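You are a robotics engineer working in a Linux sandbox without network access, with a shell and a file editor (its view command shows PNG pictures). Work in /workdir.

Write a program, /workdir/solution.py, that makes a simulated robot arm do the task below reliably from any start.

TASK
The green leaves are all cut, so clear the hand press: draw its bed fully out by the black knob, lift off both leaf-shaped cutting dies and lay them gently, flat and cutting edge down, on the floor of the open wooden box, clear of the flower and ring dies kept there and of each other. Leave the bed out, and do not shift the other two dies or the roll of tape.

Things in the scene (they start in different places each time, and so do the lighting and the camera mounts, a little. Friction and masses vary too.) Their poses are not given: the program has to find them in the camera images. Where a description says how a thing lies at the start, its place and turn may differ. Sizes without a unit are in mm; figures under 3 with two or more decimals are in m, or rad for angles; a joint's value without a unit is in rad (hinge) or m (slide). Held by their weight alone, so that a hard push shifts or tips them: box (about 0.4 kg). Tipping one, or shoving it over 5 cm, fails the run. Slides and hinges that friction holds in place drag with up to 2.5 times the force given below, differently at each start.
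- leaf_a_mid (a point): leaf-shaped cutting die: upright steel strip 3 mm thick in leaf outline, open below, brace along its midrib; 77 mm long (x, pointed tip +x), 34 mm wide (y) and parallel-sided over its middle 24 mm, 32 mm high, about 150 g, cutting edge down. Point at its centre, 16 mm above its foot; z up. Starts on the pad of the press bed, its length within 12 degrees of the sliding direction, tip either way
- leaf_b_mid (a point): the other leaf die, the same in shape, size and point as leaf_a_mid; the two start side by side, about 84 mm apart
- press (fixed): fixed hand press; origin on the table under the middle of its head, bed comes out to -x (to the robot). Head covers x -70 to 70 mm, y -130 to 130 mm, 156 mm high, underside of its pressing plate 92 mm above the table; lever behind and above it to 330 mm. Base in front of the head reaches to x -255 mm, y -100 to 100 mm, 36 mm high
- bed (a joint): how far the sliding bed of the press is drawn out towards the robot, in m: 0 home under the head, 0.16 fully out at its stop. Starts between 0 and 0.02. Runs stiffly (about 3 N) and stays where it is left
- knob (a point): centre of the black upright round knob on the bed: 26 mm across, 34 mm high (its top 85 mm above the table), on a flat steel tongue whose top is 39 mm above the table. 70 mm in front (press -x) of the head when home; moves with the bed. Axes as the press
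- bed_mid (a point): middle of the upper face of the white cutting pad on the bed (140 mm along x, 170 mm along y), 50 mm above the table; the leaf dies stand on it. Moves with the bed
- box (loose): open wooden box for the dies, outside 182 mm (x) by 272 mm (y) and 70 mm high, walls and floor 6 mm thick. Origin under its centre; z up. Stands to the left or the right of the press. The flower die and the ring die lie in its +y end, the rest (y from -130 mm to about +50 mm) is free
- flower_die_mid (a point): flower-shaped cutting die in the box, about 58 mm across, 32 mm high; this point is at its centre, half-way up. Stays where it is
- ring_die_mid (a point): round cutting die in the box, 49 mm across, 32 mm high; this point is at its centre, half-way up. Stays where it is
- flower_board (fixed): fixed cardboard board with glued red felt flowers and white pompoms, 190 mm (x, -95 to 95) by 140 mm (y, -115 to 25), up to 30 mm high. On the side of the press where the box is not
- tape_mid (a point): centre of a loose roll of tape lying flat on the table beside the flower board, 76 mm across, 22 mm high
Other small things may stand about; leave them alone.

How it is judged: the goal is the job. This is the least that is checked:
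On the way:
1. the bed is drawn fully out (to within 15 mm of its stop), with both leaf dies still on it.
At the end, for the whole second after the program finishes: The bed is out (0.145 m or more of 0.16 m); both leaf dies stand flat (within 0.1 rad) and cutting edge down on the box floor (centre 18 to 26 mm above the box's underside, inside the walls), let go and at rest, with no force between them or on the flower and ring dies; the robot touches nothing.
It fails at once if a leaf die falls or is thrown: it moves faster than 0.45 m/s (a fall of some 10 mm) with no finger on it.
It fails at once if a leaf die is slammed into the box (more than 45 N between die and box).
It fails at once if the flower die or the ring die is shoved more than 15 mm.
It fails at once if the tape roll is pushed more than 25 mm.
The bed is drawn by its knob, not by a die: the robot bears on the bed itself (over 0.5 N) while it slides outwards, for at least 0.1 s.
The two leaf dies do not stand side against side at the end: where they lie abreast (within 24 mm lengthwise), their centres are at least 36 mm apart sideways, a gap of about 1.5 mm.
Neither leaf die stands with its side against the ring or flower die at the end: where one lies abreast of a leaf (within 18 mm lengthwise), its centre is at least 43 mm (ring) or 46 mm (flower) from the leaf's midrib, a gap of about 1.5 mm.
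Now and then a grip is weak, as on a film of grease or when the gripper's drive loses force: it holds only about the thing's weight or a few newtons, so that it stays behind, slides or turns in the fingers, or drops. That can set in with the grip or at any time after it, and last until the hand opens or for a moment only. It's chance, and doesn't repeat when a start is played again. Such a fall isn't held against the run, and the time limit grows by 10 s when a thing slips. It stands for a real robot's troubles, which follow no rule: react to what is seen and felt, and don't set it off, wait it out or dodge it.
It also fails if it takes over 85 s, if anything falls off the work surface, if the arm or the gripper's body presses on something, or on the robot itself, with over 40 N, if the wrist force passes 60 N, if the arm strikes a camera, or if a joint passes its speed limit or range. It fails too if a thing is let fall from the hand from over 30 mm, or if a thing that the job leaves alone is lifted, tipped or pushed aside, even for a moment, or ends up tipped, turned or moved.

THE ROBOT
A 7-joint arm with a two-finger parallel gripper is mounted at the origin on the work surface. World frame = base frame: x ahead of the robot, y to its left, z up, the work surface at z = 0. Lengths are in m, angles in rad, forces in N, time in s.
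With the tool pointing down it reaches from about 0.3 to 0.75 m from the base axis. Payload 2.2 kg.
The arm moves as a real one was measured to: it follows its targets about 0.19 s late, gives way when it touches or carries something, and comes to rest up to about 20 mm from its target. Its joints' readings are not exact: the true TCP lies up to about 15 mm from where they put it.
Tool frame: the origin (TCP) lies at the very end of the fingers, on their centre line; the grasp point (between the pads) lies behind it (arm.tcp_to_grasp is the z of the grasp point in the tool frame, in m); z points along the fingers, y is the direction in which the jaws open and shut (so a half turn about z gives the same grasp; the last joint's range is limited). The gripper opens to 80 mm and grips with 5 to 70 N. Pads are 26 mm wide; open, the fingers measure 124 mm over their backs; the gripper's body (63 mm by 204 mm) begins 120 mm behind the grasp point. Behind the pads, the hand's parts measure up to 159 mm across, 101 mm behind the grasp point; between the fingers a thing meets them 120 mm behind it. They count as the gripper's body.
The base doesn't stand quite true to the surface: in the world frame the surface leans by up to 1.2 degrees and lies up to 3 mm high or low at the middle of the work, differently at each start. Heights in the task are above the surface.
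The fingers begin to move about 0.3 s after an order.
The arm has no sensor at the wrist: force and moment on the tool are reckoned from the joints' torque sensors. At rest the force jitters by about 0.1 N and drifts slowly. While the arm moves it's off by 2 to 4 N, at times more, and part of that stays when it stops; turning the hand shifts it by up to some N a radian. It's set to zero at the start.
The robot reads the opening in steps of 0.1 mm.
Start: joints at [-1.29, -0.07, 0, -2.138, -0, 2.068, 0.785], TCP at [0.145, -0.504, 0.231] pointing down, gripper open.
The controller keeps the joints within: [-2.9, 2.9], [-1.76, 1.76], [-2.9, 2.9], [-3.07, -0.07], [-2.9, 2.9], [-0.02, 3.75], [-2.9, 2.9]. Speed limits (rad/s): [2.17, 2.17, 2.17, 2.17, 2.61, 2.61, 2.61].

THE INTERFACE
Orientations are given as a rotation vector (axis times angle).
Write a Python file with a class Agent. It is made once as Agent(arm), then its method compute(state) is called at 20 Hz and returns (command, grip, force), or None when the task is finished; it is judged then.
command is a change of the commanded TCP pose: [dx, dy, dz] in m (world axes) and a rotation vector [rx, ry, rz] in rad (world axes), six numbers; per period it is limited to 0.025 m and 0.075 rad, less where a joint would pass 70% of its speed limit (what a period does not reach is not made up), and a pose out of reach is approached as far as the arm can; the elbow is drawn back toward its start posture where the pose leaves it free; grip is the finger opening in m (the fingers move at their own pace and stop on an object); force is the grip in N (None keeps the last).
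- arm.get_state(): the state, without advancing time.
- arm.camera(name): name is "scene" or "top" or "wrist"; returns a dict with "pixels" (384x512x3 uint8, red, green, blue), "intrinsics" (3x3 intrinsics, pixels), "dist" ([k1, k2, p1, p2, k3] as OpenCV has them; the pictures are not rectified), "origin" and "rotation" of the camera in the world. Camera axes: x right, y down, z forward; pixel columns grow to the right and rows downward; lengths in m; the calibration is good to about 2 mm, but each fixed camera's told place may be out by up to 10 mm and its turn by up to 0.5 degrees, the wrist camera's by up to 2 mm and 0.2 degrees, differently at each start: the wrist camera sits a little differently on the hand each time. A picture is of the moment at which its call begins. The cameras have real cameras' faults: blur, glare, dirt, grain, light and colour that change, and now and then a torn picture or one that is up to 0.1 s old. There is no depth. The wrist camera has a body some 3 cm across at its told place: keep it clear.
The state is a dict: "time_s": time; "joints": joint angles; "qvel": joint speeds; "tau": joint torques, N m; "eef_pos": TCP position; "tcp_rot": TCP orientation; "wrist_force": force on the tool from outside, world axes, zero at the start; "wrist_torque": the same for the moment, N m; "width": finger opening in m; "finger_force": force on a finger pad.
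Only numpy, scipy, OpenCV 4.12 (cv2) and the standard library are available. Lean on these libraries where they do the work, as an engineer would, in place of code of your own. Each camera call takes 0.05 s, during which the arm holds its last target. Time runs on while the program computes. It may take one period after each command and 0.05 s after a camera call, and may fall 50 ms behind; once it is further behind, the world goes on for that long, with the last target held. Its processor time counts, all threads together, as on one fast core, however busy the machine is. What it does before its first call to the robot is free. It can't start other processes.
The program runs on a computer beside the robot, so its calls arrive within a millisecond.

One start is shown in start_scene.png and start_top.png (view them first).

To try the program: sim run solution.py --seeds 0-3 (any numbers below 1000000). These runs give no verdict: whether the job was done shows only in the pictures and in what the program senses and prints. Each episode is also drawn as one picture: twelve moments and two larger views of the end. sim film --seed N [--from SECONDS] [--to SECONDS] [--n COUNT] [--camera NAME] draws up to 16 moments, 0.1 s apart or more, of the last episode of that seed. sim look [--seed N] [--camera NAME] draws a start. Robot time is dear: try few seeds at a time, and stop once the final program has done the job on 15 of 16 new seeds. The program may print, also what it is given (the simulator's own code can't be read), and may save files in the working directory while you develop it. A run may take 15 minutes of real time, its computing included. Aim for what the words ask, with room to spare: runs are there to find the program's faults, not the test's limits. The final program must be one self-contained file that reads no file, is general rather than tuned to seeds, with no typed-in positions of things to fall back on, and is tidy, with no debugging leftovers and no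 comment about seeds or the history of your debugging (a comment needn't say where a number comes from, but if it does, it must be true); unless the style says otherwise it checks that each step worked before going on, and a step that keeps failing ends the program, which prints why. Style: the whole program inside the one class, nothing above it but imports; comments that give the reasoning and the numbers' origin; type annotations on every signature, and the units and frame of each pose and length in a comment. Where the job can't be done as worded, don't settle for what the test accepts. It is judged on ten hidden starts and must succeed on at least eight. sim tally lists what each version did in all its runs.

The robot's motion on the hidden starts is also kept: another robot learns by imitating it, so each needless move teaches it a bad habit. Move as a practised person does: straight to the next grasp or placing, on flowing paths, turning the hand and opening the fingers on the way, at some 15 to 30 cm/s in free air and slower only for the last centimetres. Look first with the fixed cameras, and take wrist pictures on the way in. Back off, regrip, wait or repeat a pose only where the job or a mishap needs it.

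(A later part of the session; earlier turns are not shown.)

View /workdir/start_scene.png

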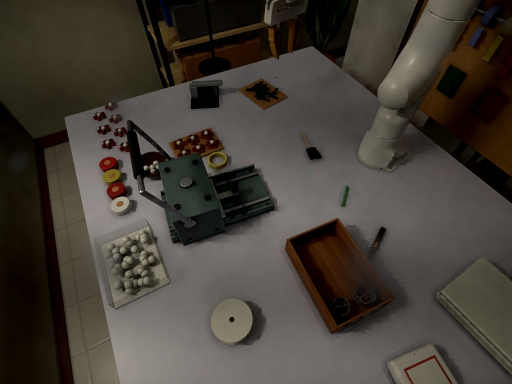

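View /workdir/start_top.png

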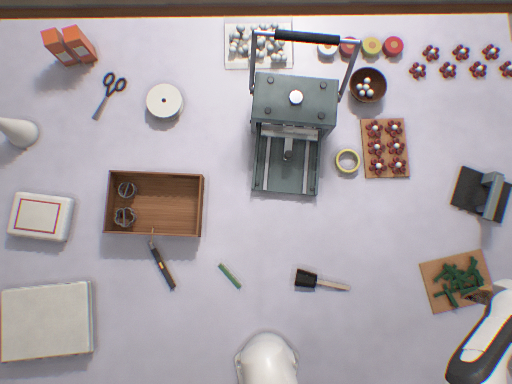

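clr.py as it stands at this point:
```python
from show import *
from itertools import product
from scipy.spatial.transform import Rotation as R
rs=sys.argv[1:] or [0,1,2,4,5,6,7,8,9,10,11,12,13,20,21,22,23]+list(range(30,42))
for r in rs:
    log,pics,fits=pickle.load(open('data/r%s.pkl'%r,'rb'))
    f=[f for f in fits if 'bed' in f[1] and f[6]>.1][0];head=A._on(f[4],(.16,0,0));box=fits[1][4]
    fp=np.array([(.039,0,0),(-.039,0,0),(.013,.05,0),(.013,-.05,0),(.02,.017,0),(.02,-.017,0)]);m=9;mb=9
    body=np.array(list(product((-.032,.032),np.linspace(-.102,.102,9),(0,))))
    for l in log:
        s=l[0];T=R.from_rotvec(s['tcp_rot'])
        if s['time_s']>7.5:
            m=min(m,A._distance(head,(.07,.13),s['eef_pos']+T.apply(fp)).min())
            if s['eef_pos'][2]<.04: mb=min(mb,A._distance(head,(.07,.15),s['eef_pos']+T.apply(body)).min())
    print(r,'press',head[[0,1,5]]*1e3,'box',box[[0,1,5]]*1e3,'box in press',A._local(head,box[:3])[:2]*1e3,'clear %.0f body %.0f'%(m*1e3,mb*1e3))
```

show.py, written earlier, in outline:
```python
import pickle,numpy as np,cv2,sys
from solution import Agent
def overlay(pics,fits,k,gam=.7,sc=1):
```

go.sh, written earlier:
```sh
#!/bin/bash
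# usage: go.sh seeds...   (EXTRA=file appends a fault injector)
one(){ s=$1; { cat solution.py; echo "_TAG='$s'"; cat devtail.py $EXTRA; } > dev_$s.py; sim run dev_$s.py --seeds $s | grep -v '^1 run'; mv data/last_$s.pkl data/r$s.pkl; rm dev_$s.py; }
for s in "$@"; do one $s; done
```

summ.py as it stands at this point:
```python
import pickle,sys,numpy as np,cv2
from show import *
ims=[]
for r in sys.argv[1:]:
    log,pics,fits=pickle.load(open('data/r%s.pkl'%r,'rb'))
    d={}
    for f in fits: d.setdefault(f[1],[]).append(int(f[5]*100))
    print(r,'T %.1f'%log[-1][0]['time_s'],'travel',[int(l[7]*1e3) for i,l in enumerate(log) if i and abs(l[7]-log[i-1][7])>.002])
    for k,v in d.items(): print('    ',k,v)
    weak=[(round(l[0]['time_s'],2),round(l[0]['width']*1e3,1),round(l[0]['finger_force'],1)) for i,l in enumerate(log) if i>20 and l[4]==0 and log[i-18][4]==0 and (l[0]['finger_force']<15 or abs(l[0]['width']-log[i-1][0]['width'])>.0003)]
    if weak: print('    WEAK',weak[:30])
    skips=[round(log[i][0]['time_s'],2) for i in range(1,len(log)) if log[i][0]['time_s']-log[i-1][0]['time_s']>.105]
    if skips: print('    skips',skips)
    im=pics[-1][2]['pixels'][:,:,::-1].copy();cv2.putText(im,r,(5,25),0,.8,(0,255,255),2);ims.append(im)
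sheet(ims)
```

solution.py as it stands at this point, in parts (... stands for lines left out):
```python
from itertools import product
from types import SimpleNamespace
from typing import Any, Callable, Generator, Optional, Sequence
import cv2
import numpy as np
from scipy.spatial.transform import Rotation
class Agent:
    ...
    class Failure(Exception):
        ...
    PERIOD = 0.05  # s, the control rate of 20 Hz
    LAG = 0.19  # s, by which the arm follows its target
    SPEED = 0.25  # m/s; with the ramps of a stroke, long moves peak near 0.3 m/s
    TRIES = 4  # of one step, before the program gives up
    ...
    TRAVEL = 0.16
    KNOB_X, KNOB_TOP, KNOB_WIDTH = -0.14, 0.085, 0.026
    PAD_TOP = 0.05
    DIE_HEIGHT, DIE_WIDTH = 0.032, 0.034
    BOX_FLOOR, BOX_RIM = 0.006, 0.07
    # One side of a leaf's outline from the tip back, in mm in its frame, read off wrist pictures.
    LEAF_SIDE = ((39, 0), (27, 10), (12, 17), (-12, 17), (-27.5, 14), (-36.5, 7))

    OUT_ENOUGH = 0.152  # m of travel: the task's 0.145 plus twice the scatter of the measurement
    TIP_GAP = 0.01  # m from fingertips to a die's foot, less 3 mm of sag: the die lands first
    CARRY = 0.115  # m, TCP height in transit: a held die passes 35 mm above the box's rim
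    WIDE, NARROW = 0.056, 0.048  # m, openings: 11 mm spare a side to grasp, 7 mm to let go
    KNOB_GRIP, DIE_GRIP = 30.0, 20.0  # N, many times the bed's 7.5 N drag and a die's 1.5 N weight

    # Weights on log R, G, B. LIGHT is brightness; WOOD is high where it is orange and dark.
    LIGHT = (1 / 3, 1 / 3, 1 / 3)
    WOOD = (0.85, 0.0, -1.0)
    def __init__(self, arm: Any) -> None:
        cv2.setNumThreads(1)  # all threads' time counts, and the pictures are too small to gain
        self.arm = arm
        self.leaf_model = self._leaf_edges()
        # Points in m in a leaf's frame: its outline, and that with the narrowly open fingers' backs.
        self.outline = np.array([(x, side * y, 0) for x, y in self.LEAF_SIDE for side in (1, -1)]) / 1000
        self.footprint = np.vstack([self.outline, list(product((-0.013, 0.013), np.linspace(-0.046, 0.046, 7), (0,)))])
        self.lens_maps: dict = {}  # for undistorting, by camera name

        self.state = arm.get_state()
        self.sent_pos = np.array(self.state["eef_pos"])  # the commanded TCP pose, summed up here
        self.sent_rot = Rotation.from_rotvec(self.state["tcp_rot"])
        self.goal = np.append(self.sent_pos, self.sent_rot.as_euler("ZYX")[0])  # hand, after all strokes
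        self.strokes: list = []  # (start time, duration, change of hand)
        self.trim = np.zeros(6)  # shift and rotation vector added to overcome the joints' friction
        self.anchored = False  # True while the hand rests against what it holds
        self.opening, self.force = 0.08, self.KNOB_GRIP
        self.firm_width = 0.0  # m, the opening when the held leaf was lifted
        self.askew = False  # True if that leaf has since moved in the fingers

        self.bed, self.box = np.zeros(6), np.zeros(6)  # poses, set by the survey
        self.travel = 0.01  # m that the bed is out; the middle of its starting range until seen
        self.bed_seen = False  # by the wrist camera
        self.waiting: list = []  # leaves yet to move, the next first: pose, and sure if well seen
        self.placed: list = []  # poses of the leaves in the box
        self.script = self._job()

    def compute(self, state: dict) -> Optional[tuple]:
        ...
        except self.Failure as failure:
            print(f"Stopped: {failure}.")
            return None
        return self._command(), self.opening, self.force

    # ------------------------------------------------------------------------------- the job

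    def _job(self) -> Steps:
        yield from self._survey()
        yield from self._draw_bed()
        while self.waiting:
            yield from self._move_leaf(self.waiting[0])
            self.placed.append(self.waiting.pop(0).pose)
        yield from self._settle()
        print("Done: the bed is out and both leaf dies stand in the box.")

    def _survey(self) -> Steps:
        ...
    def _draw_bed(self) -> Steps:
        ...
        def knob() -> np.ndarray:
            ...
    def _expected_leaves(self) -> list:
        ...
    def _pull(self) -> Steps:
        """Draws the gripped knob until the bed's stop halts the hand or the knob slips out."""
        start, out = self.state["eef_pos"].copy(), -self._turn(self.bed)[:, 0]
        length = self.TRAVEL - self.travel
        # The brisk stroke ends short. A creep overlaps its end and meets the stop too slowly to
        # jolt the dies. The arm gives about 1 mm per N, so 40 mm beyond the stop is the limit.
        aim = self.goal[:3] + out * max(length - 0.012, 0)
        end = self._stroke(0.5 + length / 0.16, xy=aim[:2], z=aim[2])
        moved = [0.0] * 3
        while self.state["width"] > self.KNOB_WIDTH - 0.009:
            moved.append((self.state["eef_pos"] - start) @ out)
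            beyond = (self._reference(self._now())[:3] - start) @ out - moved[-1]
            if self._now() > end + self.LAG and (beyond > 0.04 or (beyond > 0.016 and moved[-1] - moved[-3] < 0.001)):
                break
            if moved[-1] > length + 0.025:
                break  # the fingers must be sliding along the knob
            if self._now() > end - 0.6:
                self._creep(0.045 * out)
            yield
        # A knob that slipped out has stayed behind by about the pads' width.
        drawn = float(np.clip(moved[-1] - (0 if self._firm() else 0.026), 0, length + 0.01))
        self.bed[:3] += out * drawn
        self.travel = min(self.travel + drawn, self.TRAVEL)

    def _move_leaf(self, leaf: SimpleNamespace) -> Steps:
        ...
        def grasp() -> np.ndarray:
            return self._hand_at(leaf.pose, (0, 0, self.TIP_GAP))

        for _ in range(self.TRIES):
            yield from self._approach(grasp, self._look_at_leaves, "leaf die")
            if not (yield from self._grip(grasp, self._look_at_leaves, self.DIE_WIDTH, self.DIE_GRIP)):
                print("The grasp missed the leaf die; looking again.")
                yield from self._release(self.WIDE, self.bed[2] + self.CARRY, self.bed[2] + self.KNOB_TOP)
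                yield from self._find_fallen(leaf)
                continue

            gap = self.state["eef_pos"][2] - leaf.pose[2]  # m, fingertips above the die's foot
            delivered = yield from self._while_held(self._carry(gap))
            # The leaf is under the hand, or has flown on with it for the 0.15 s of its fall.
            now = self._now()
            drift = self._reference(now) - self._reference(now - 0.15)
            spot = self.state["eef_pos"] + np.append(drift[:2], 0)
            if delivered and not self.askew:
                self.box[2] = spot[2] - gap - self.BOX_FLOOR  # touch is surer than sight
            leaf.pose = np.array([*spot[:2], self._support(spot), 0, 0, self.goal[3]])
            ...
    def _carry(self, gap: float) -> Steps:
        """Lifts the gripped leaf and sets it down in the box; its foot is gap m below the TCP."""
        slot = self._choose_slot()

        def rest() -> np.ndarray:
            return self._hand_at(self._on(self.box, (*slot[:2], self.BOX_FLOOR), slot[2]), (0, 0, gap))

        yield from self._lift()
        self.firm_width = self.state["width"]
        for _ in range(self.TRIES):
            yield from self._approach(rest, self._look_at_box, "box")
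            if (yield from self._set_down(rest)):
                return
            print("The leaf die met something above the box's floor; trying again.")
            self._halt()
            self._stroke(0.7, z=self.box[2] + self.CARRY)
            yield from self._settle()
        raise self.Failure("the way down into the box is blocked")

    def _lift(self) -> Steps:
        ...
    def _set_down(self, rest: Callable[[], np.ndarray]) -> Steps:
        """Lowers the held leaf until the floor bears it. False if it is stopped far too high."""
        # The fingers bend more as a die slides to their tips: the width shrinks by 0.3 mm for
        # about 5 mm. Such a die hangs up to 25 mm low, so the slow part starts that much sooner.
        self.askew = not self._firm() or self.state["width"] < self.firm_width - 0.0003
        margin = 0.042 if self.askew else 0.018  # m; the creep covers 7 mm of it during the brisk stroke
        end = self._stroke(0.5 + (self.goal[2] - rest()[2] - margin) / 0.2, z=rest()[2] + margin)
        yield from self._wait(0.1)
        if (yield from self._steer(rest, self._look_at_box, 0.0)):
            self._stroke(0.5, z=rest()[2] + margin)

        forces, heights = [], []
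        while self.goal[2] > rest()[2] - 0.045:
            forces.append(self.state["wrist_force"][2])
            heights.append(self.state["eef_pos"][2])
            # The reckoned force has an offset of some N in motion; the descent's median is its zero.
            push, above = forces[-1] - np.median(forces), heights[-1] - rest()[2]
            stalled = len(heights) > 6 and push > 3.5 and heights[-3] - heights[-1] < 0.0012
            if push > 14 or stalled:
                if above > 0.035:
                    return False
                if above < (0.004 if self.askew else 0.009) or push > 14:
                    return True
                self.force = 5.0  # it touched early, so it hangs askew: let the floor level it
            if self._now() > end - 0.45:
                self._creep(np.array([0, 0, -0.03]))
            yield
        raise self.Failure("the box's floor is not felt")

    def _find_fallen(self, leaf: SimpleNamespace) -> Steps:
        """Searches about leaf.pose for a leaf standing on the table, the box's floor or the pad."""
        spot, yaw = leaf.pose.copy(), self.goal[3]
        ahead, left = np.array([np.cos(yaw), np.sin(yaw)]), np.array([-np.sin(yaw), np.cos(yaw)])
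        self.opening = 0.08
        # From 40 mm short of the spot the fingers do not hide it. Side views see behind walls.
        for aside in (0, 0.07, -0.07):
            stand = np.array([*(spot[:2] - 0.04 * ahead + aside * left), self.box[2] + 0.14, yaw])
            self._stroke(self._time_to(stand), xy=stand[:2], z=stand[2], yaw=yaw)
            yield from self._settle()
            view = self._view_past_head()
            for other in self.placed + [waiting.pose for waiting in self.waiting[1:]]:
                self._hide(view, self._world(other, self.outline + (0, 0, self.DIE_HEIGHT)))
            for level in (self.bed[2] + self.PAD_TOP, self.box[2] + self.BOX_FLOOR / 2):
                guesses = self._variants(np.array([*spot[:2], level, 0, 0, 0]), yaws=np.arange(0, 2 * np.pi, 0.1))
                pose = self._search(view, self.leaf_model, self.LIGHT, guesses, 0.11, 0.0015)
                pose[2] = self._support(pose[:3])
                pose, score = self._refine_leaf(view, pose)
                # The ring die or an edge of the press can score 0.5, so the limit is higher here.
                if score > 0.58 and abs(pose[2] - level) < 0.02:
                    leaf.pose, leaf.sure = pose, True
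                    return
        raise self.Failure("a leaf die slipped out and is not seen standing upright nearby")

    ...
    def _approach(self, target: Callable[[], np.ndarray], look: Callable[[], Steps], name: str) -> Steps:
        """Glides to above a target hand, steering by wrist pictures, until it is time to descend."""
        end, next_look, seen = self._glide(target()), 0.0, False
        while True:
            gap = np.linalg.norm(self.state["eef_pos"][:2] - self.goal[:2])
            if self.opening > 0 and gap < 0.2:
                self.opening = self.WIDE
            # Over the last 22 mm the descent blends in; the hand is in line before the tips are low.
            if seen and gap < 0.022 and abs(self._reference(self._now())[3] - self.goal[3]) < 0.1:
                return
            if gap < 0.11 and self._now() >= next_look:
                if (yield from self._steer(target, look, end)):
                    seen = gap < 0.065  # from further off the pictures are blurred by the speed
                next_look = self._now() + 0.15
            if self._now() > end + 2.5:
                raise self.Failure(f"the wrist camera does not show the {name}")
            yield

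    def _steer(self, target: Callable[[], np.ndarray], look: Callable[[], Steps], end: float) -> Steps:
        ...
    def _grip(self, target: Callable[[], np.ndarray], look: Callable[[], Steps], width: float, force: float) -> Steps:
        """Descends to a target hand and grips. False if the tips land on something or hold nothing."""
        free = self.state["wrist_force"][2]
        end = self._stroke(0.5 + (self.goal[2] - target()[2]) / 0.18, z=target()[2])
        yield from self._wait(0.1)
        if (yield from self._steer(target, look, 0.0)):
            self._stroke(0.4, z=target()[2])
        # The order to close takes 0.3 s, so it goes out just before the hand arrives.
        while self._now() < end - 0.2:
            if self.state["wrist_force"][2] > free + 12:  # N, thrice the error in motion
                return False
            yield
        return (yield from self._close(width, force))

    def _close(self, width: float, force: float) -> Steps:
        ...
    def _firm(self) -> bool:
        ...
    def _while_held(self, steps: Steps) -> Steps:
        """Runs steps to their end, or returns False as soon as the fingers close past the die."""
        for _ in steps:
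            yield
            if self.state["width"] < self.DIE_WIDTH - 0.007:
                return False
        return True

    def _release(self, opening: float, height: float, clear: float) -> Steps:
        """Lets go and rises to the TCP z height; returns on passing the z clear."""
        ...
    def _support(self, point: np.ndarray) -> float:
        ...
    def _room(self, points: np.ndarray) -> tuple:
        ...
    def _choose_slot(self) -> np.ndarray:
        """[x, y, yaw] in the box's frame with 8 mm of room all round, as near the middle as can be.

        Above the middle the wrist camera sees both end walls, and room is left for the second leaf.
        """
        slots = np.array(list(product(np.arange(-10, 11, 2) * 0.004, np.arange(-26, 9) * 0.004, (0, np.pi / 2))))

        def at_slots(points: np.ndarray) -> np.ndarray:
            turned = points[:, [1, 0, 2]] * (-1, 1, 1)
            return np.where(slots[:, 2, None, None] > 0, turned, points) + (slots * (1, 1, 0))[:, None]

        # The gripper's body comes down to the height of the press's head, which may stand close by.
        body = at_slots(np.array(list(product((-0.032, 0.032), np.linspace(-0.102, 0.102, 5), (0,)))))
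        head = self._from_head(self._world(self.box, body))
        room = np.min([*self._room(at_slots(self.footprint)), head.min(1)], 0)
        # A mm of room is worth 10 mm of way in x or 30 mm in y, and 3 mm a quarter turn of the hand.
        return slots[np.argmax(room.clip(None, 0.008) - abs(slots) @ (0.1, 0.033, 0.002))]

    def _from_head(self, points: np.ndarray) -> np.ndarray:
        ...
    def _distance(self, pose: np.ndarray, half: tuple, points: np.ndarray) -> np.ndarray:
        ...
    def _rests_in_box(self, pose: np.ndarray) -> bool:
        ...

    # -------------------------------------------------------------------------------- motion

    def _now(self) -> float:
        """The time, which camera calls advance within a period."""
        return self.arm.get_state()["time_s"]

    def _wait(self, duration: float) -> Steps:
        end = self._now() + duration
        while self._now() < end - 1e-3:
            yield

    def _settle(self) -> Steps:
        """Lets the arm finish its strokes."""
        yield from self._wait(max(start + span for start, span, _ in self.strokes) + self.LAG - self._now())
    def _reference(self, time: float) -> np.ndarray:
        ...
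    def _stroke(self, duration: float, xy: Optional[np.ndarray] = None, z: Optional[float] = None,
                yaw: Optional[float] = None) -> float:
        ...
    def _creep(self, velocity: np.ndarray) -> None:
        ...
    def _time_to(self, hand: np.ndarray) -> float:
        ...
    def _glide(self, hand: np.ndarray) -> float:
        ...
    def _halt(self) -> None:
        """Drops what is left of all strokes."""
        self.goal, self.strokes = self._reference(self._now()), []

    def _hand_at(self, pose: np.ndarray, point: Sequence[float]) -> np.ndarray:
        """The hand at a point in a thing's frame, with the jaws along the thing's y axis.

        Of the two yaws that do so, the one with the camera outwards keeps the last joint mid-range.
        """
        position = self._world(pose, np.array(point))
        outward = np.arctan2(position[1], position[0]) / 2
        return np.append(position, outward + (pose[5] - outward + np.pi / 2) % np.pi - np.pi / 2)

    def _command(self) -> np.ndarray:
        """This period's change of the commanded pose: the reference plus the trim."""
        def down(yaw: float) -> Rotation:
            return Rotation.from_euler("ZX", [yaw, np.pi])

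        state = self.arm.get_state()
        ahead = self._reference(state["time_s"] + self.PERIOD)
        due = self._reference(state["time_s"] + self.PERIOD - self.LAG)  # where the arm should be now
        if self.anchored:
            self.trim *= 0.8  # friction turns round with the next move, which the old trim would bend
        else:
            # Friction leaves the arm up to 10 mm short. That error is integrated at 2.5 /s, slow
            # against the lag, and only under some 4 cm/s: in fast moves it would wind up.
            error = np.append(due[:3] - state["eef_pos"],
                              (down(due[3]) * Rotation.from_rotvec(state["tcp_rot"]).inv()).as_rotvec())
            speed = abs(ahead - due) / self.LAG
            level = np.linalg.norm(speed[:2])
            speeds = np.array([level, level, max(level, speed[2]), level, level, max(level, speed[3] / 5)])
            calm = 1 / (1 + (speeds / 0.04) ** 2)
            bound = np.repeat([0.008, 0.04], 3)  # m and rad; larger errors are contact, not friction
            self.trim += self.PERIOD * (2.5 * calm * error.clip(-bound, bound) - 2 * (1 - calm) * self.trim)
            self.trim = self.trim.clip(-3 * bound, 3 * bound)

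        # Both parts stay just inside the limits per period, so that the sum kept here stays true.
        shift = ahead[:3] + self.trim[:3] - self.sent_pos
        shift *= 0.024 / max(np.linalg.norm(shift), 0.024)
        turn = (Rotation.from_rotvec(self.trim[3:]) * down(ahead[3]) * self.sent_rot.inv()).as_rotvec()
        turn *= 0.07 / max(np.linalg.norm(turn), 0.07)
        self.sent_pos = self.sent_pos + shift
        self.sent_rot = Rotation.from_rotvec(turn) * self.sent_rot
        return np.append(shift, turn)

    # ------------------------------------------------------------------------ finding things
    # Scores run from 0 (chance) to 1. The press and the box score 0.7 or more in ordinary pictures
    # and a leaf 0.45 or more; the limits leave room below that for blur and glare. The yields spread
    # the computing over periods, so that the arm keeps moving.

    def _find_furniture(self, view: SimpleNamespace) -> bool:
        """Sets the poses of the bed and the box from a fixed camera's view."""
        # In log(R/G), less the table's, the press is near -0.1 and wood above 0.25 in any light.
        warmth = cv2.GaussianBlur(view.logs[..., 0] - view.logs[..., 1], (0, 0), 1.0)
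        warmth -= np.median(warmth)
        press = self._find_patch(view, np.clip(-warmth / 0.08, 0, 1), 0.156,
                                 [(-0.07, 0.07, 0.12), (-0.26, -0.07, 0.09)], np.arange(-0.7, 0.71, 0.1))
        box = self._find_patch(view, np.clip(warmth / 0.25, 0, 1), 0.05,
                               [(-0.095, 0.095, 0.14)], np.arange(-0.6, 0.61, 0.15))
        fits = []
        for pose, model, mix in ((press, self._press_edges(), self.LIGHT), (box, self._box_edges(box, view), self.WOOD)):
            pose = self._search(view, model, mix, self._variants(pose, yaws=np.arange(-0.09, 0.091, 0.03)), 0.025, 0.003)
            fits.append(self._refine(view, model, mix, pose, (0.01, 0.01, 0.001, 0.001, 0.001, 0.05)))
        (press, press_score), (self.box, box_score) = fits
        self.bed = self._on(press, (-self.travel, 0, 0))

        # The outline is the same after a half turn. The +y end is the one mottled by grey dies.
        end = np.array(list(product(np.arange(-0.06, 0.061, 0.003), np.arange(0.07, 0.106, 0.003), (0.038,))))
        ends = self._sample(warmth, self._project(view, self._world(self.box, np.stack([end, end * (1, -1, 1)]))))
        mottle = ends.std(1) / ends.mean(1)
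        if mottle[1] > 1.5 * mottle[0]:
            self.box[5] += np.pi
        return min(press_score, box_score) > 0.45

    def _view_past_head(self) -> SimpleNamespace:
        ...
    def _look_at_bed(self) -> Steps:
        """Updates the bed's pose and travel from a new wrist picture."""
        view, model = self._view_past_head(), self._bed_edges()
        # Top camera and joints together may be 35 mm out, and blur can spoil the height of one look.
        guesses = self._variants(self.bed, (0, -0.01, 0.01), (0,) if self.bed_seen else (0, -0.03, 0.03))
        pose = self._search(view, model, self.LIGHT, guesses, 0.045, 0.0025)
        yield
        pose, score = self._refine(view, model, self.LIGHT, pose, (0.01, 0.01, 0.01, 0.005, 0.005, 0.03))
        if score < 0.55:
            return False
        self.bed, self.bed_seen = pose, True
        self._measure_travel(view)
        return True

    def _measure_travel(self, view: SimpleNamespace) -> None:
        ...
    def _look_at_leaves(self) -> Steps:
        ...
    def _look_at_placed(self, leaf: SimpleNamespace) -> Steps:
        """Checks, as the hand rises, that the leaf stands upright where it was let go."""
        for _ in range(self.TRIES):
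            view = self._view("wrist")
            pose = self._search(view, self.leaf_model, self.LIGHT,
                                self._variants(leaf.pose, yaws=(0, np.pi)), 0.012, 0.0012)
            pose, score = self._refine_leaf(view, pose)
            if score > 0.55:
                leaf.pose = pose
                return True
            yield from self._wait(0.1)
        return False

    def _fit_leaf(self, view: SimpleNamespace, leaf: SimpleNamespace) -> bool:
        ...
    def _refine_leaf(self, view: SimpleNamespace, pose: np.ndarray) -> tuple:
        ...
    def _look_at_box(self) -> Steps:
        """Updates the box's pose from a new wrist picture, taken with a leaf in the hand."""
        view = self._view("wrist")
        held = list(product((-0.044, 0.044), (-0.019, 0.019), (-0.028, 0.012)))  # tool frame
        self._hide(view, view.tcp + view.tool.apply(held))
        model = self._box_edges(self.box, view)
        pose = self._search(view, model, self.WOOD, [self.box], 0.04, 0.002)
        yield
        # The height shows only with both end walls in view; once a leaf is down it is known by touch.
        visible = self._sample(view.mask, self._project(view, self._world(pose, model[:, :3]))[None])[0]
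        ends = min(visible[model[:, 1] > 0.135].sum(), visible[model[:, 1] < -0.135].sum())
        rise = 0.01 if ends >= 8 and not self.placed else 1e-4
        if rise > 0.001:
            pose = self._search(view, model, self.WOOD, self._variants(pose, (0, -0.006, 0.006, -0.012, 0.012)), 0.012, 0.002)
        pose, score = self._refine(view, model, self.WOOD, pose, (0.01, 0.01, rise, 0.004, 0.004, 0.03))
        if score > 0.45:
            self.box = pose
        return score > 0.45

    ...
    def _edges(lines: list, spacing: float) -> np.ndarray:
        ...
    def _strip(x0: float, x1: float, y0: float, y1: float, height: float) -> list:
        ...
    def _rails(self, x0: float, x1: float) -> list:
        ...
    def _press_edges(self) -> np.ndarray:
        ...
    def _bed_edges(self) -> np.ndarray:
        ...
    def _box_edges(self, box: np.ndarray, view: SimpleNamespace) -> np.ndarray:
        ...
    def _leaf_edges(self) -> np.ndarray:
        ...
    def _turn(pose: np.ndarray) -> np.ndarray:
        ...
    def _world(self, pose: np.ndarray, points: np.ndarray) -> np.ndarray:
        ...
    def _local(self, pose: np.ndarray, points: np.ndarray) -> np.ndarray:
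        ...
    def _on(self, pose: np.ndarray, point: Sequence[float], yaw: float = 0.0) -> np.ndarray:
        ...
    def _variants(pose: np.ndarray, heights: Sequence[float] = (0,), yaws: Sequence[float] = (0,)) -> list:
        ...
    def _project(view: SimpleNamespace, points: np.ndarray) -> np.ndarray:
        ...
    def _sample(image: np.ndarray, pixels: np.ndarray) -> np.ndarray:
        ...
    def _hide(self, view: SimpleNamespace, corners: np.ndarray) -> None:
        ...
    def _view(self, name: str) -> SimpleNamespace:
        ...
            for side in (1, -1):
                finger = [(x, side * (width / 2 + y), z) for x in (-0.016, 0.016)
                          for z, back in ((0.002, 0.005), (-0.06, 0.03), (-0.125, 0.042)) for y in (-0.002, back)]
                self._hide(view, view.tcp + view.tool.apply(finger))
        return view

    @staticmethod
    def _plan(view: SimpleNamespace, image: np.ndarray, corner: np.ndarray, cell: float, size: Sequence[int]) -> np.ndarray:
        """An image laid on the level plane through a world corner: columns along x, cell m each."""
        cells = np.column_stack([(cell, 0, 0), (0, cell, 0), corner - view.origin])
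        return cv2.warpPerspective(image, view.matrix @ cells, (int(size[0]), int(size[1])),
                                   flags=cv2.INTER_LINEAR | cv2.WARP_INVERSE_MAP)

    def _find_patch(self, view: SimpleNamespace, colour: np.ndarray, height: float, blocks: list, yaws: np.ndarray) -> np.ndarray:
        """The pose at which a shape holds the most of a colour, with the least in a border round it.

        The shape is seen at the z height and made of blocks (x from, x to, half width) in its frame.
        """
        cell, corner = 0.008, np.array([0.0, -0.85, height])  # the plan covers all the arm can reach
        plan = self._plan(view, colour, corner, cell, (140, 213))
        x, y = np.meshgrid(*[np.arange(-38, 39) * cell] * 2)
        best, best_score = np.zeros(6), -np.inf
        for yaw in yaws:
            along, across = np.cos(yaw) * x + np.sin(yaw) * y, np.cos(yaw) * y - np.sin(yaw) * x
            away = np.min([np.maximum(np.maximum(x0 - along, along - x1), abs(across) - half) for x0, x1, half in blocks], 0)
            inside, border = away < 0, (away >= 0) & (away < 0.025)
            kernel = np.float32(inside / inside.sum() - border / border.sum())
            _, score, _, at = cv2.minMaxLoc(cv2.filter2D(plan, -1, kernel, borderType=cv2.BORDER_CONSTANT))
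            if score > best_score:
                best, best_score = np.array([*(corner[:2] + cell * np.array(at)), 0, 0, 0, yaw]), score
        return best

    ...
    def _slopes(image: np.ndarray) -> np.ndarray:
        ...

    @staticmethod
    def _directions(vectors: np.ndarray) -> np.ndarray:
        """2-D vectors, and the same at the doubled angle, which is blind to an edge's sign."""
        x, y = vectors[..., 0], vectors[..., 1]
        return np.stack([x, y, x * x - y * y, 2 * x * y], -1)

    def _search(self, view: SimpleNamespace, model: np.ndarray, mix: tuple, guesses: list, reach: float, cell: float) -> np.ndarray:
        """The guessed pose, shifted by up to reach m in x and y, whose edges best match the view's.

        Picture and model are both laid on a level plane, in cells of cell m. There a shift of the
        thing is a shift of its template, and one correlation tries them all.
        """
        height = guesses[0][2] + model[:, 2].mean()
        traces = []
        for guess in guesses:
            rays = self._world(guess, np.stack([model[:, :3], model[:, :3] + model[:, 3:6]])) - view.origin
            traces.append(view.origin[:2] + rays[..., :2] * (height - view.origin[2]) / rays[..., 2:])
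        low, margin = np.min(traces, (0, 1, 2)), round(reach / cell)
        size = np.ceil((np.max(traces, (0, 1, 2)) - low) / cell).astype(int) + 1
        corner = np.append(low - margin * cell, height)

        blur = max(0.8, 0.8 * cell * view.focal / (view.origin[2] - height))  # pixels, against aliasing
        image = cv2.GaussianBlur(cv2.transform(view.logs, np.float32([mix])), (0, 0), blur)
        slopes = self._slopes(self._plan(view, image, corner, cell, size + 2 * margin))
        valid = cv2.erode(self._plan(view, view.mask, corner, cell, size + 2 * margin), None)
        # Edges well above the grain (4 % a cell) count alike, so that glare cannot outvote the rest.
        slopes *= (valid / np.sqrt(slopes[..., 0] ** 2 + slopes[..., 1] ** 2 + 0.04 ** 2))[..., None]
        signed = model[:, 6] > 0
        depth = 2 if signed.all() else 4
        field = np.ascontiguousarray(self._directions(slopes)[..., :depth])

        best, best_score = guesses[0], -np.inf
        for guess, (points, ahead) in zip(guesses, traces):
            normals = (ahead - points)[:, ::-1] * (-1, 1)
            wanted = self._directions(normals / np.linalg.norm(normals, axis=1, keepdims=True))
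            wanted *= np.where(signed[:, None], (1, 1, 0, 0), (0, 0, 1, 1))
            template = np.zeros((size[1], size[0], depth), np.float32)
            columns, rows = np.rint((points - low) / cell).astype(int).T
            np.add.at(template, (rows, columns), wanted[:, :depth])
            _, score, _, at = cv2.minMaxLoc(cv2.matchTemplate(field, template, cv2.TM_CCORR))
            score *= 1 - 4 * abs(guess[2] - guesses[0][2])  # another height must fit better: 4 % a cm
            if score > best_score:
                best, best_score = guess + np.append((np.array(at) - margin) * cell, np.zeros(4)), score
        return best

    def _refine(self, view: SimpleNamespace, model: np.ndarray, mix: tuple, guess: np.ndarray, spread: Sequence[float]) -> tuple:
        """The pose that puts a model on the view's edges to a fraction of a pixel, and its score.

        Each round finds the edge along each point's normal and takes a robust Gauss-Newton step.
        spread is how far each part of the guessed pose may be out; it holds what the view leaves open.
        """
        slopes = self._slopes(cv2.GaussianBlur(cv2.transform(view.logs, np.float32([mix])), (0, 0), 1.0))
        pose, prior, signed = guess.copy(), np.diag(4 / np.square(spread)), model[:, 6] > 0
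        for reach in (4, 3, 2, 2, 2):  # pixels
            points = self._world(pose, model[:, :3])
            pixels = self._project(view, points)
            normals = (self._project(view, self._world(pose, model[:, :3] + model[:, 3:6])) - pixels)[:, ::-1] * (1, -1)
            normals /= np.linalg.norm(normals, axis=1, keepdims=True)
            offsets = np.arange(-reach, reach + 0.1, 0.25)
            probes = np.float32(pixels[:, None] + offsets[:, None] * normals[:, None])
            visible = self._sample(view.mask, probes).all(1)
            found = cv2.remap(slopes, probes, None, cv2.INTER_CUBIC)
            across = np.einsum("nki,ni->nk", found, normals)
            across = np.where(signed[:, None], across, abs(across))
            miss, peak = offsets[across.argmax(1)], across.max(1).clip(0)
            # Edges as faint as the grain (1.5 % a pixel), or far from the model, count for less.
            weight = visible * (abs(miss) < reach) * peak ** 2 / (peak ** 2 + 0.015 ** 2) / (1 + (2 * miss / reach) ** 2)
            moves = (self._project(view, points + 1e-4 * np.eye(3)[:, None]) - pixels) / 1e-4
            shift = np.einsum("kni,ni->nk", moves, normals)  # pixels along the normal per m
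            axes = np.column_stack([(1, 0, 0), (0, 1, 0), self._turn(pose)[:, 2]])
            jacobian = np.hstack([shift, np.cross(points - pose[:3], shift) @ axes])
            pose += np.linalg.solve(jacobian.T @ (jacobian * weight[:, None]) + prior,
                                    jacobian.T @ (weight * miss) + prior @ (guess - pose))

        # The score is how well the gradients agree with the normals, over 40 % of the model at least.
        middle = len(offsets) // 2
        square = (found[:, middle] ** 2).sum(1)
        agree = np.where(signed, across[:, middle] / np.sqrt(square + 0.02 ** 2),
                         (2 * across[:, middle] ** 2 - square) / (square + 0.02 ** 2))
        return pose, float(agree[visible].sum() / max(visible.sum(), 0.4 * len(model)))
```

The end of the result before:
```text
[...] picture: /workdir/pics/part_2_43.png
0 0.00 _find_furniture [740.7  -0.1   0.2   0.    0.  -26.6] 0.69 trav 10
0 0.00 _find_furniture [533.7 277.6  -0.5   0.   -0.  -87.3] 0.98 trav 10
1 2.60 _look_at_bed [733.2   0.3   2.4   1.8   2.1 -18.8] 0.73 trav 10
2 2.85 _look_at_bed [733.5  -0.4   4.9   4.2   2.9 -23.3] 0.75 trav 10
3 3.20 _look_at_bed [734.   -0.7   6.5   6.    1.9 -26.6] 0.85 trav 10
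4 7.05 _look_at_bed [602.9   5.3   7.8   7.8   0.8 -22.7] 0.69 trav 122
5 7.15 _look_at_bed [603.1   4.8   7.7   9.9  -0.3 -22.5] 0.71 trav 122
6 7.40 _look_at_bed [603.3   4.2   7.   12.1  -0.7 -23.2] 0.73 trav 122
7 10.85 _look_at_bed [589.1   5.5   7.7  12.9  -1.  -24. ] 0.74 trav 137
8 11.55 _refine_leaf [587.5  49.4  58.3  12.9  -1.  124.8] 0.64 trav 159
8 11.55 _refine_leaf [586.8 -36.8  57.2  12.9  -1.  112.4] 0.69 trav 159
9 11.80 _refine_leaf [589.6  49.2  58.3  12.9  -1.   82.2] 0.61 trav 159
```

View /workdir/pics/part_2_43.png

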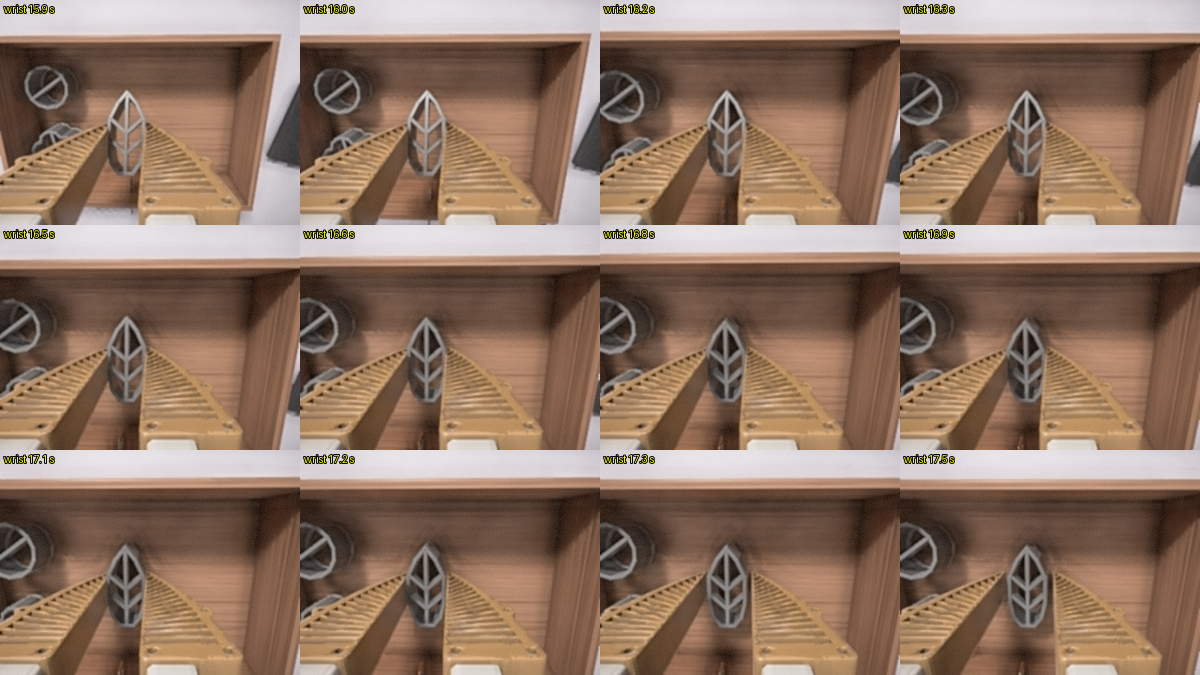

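```bash
cd /workdir; python3 - <<'E'
s=open('solution.py').read()
def rep(a,b,n=1):
    global s
    assert s.count(a)==n,(s.count(a),a)
    s=s.replace(a,b)
rep("the task's 0.145 plus twice the scatter of the measurement","the task's 0.145, and 7 mm for the error of measuring it")
rep("a held die passes 35 mm above","a held die passes some 35 mm above")
rep("self.askew = False  # True if that leaf has since moved in the fingers","self.askew = False  # True if that leaf may since have moved in the fingers")
rep("""        self.firm_width = self.state["width"]
""","""        self.firm_width, self.askew = self.state["width"], False
""")
rep("""        # The fingers bend more as a die slides to their tips: the width shrinks by 0.3 mm for
        # about 5 mm. Such a die hangs up to 25 mm low, so the slow part starts that much sooner.
        self.askew = not self._firm() or self.state["width"] < self.firm_width - 0.0003
""","""        # A die that has slid hangs up to 25 mm low, so the slow part starts that much sooner.
""")
rep("""            if self.state["width"] < self.DIE_WIDTH - 0.007:
                return False
""","""            if self.state["width"] < self.DIE_WIDTH - 0.007:
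                return False
            # The fingers bend more as a die slides to their tips: 0.3 mm less width for some 5 mm.
            if not self._firm() or self.state["width"] < self.firm_width - 0.0003:
                self.askew = True
""")
rep('''"""Runs steps to their end, or returns False as soon as the fingers close past the die."""''',
    '''"""Runs steps to their end while watching the grip. False as soon as the die is gone."""''')
rep("""            if delivered and not self.askew:
                self.box[2] = spot[2] - gap - self.BOX_FLOOR  # touch is surer than sight
""","""            if delivered and not self.askew:  # the floor's height as felt, if it is plausible
                self.box[2] += np.clip(spot[2] - gap - self.BOX_FLOOR - self.box[2], -0.01, 0.01)
""")
rep("# the floor's height as felt, if it is plausible","# take the floor's height as felt, within reason")
rep("""            # Over the last 22 mm the descent blends in; the hand is in line before the tips are low.
            if seen and gap < 0.022 and abs(self._reference(self._now())[3] - self.goal[3]) < 0.1:""",
"""            # Over the last 40 mm the descent blends in. That way takes 0.4 s, and the tips need
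            # 0.6 s to come down to the target's top, so the hand is in line by then.
            if seen and gap < 0.04 and end - self._now() < 0.45:""")
rep("seen = gap < 0.065  #","seen = gap < 0.07  #")
rep("""        yield from self._wait(0.1)
        if (yield from self._steer(""","""        yield from self._wait(0.25)  # the last look is taken where the hand is slowest
        if (yield from self._steer(""",2)
rep("if score < 0.55:\n            return False\n        self.bed,","if score < 0.5:\n            return False\n        self.bed,")
rep("""        Of the two yaws that do so, the one with the camera outwards keeps the last joint mid-range.
        \"\"\"
        position = self._world(pose, np.array(point))
        outward = np.arctan2(position[1], position[0]) / 2
        return np.append(position, outward + (pose[5] - outward + np.pi / 2) % np.pi - np.pi / 2)
""","""        Of the two yaws that do so, the one with the camera outwards keeps the last joint in range.
        The choice leans to the present yaw, so that it cannot flip from one look to the next.
        \"\"\"
        position = self._world(pose, np.array(point))
        outward = np.arctan2(position[1], position[0]) / 2
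        liked = np.clip(self.goal[3], outward, outward + 0.3)
        return np.append(position, liked + (pose[5] - liked + np.pi / 2) % np.pi - np.pi / 2)
""")
rep("# In log(R/G), less the table's, the press is near -0.1 and wood above 0.25 in any light.",
    "# log(R/G), less the table's, hardly depends on the light. It is about -0.1 on the teal\n        # press and 0.25 on wood, and nothing else of either colour is as large.")
rep("""    # Scores run from 0 (chance) to 1. The press and the box score 0.7 or more in ordinary pictures
    # and a leaf 0.45 or more; the limits leave room below that for blur and glare. The yields spread
    # the computing over periods, so that the arm keeps moving.""","""    # Scores run from 0 (no match) to 1. In sharp pictures the press and the box score 0.7 or more
    # and a leaf 0.55 or more; the limits leave room below that for blur and glare. The yields spread
    # the computing over periods, so that the arm keeps moving.""")
rep("""        \"\"\"Lifts the gripped leaf and sets it down in the box; its foot is gap m below the TCP.\"\"\"""","""        \"\"\"Lifts the gripped leaf, whose foot is gap m below the TCP, and sets it down in the box.\"\"\"""")
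rep("""    def _wait(self, duration: float) -> Steps:
""","""    def _wait(self, duration: float) -> Steps:
        \"\"\"Lets duration s pass while the strokes run on.\"\"\"
""")
rep("""    def _job(self) -> Steps:
""","""    def _job(self) -> Steps:
        \"\"\"The whole task. Each step checks its own result and raises Failure if it cannot get it.\"\"\"
""")
rep("""            if self._now() > end + self.LAG and (beyond > 0.04 or (beyond > 0.016 and moved[-1] - moved[-3] < 0.001)):
""","""            stalled = beyond > 0.016 and moved[-1] - moved[-3] < 0.001  # more than the drag can cause
            if self._now() > end + self.LAG and (stalled or beyond > 0.04):
""")
rep("""        while self.state["width"] > self.KNOB_WIDTH - 0.009:
""","""        while self.state["width"] > self.KNOB_WIDTH - 0.009:  # the pads give 3 mm; more is a slip
""")
rep("""        moved = [0.0] * 3
""","""        moved = [0.0] * 3  # m along the slide, one for each period
""")
rep("""            stalled = len(heights) > 6 and push > 3.5 and heights[-3] - heights[-1] < 0.0012
            if push > 14 or stalled:
""","""            stalled = len(heights) > 6 and push > 3.5 and heights[-3] - heights[-1] < 0.0012
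            if push > 14 or stalled:  # 14 N is a third of what counts as a slam
""")
rep("""                if above > 0.035:
                    return False
""","""                if above > 0.035:  # more than a die can slide or turn: it is on a wall or a die
                    return False
""")
rep("""        fits = []
        for pose, model, mix in ((press, self._press_edges(), self.LIGHT), (box, self._box_edges(box, view), self.WOOD)):
            pose = self._search(view, model, mix, self._variants(pose, yaws=np.arange(-0.09, 0.091, 0.03)), 0.025, 0.003)
""","""        fits = []
        for pose, model, mix in ((press, self._press_edges(), self.LIGHT),
                                 (box, self._box_edges(box, view), self.WOOD)):
            guesses = self._variants(pose, yaws=np.arange(-0.09, 0.091, 0.03))
            pose = self._search(view, model, mix, guesses, 0.025, 0.003)
""")
rep("""            pose = self._search(view, model, self.WOOD, self._variants(pose, (0, -0.006, 0.006, -0.012, 0.012)), 0.012, 0.002)
""","""            guesses = self._variants(pose, (0, -0.006, 0.006, -0.012, 0.012))
            pose = self._search(view, model, self.WOOD, guesses, 0.012, 0.002)
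""")
rep("""        rise = 0.01 if ends >= 8 and not self.placed else 1e-4
        if rise > 0.001:
""","""        z_spread = 1e-4
        if ends >= 8 and not self.placed:
            z_spread = 0.01
""")
rep("(0.01, 0.01, rise, ","(0.01, 0.01, z_spread, ")
rep("corner: np.ndarray, cell: float, size: Sequence[int])","corner: np.ndarray, cell: float,\n              size: Sequence[int])")
rep("height: float, blocks: list, yaws: np.ndarray)","height: float, blocks: list,\n                    yaws: np.ndarray)")
rep("guesses: list, reach: float, cell: float)","guesses: list, reach: float,\n                cell: float)")
rep("guess: np.ndarray, spread: Sequence[float])","guess: np.ndarray,\n                spread: Sequence[float])")
rep("""abs(across) - half) for x0, x1, half in blocks], 0)""","""abs(across) - half)
                           for x0, x1, half in blocks], 0)""")
rep("""            normals = (self._project(view, self._world(pose, model[:, :3] + model[:, 3:6])) - pixels)[:, ::-1] * (1, -1)
""","""            along = self._project(view, self._world(pose, model[:, :3] + model[:, 3:6])) - pixels
            normals = along[:, ::-1] * (1, -1)
""")
rep("""            weight = visible * (abs(miss) < reach) * peak ** 2 / (peak ** 2 + 0.015 ** 2) / (1 + (2 * miss / reach) ** 2)
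""","""            strength = peak ** 2 / (peak ** 2 + 0.015 ** 2)
            weight = visible * (abs(miss) < reach) * strength / (1 + (2 * miss / reach) ** 2)
""")
rep("""        self.footprint = np.vstack([self.outline, list(product((-0.013, 0.013), np.linspace(-0.046, 0.046, 7), (0,)))])
""","""        fingers = list(product((-0.013, 0.013), np.linspace(-0.046, 0.046, 7), (0,)))
        self.footprint = np.vstack([self.outline, fingers])
""")
rep("""        ends = self._sample(warmth""","""        ends = self._sample(warmth""")
rep("The +y end is the one mottled by grey dies.\n","The +y end is the one mottled by grey dies;\n        # the samples lie in the box's frame, at the height of their tops.\n")
rep("""        slots = np.array(list(product(np.arange(-10, 11, 2) * 0.004, np.arange(-26, 9) * 0.004, (0, np.pi / 2))))

        def at_slots(points: np.ndarray) -> np.ndarray:
""","""        slots = np.array(list(product(np.arange(-10, 11, 2) * 0.004, np.arange(-26, 9) * 0.004, (0, np.pi / 2))))

        def at_slots(points: np.ndarray) -> np.ndarray:
            # Points in a leaf's frame, given in the box's for every slot.
""")
rep("""        def down(yaw: float) -> Rotation:
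""","""        def down(yaw: float) -> Rotation:
            # The tool's orientation with the fingers straight down.
""")
open('solution.py','w').write(s)
E
awk 'length>120{print FILENAME": "FNR": "length}' solution.py; echo 50 51 52 53 | xargs -n1 -P4 ./go.sh | grep -v drawn; python3 summ.py 50 51 52 53; python3 clr.py 50 51 52 53; python3 - <<'E'
from show import *
im=np.full((1000,1800,3),255,'u1')
for j,r in enumerate((50,51,52,53)):
    log,pics,fits=pickle.load(open('data/r%s.pkl'%r,'rb'))
    t=np.array([l[0]['time_s'] for l in log]);p=np.array([l[0]['eef_pos'] for l in log]);v=np.linalg.norm(np.gradient(p,t,axis=0),axis=1)
    y0=240+250*j
    for g in(0,.15,.3): cv2.line(im,(0,int(y0-g*600)),(1800,int(y0-g*600)),(200,200,200))
    for y,c in((v,(0,0,200)),(p[:,2],(200,0,0)),(np.array([l[0]['width'] for l in log]),(0,150,0))): cv2.polylines(im,[np.c_[t*70,y0-y*600].astype('i4')],False,c,1,cv2.LINE_AA)
    cl=[l[0] for i,l in enumerate(log) if i and 'close' in log[i-1][5] and 'close' not in l[5]]
    for c in cl[1:3]:
        f=[f for f in fits if f[1]=='_refine_leaf' and pics[f[0]][1]['time_s']<c['time_s'] and np.linalg.norm(f[4][:2]-c['eef_pos'][:2])<.03][-1]
        s=[l[0] for l in log if c['time_s']-2<l[0]['time_s']<c['time_s'] and l[0]['eef_pos'][2]<f[4][2]+.036][0]
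        print(r,'at die top',A._local(f[4],s['eef_pos'])*1e3,'at grip',A._local(f[4],c['eef_pos'])*1e3)
cv2.imwrite('z.png',im)
E
```

View /workdir/z.png

View /workdir/w.png

```text
seed 50: ran (23.25 s)
  peaks (forces smoothed over 0.04 s; joint_speed as a share of its limit): {'wrist_N': 12.85, 'joint_speed': 0.3}
  printed:
    Done: the bed is out and both leaf dies stand in the box.
seed 53: ran (24.35 s, 0.05 s of it while the program computed)
  peaks (forces smoothed over 0.04 s; joint_speed as a share of its limit): {'wrist_N': 14.21, 'joint_speed': 0.33}
  printed:
    Done: the bed is out and both leaf dies stand in the box.
seed 52: ran (23.2 s)
  peaks (forces smoothed over 0.04 s; joint_speed as a share of its limit): {'wrist_N': 14.51, 'joint_speed': 0.33}
  printed:
    Done: the bed is out and both leaf dies stand in the box.
seed 51: ran (23.4 s)
  peaks (forces smoothed over 0.04 s; joint_speed as a share of its limit): {'wrist_N': 15.07, 'joint_speed': 0.33}
  printed:
    Done: the bed is out and both leaf dies stand in the box.
50 T 21.8 travel [160]
     _find_furniture [80, 86]
     _look_at_bed [82, 93, 92, 93, 93]
     _refine_leaf [59, 53, 64, 92, 34, 40, 54, 67, 93]
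     _look_at_box [65, 96, 98, 41, 73, 87]
51 T 21.9 travel [155, 159]
     _find_furniture [78, 96]
     _look_at_bed [77, 88, 91, 90]
     _refine_leaf [60, 64, 56, 91, 41, 59, 63, 89]
     _look_at_box [75, 94, 96, 86, 94, 86]
52 T 21.8 travel [160]
     _find_furniture [86, 97]
     _look_at_bed [86, 92, 96, 93]
     _refine_leaf [69, 64, 59, 66, 95, 49, 54, 73, 93]
     _look_at_box [89, 97, 98, 48, 76, 89]
53 T 22.9 travel [160]
     _find_furniture [81, 93]
     _look_at_bed [91, 94, 96, 95, 94]
     _refine_leaf [65, 71, 70, 89, 48, 80, 76, 92]
     _look_at_box [65, 74, 72, 67, 80, 86]
    skips [0.15]
50 press [739.7   5.5 152.7] box [508.3 285.6 131.1] box in press [-186.1  312. ] clear 44 body 69
51 press [748.9 -52.9 -43.8] box [ 480.5 -319.8  144.5] box in press [-256.4 -278.3] clear 31 body 165
52 press [ 702.2  -75.2 -202.6] box [ 498.4  287.  -132.6] box in press [-272.5  313.8] clear 39 body 148
53 press [704.8 146.  315.6] box [ 601.8 -243.5  123.1] box in press [-218.8 -338.3] clear 32 body 138
50 at die top [-1.4  1.3 35.2] at grip [ 3.1 -0.   6.2]
50 at die top [-0.7 -0.7 30.7] at grip [ 3.9 -0.7  6.9]
51 at die top [-129.4   55.8   34.7] at grip [ 4.1 -1.5  7.5]
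51 at die top [-5.9 -0.  35.1] at grip [2.1 0.2 7.3]
52 at die top [-3.7 -0.9 33.8] at grip [4.  1.6 7.3]
52 at die top [-0.  -1.3 30.7] at grip [ 2.6 -0.2  7. ]
53 at die top [-4.6  1.9 33.6] at grip [ 2.8 -0.5  7.1]
53 at die top [-4.2  1.5 31.8] at grip [-2.9 -0.   7.3]
```

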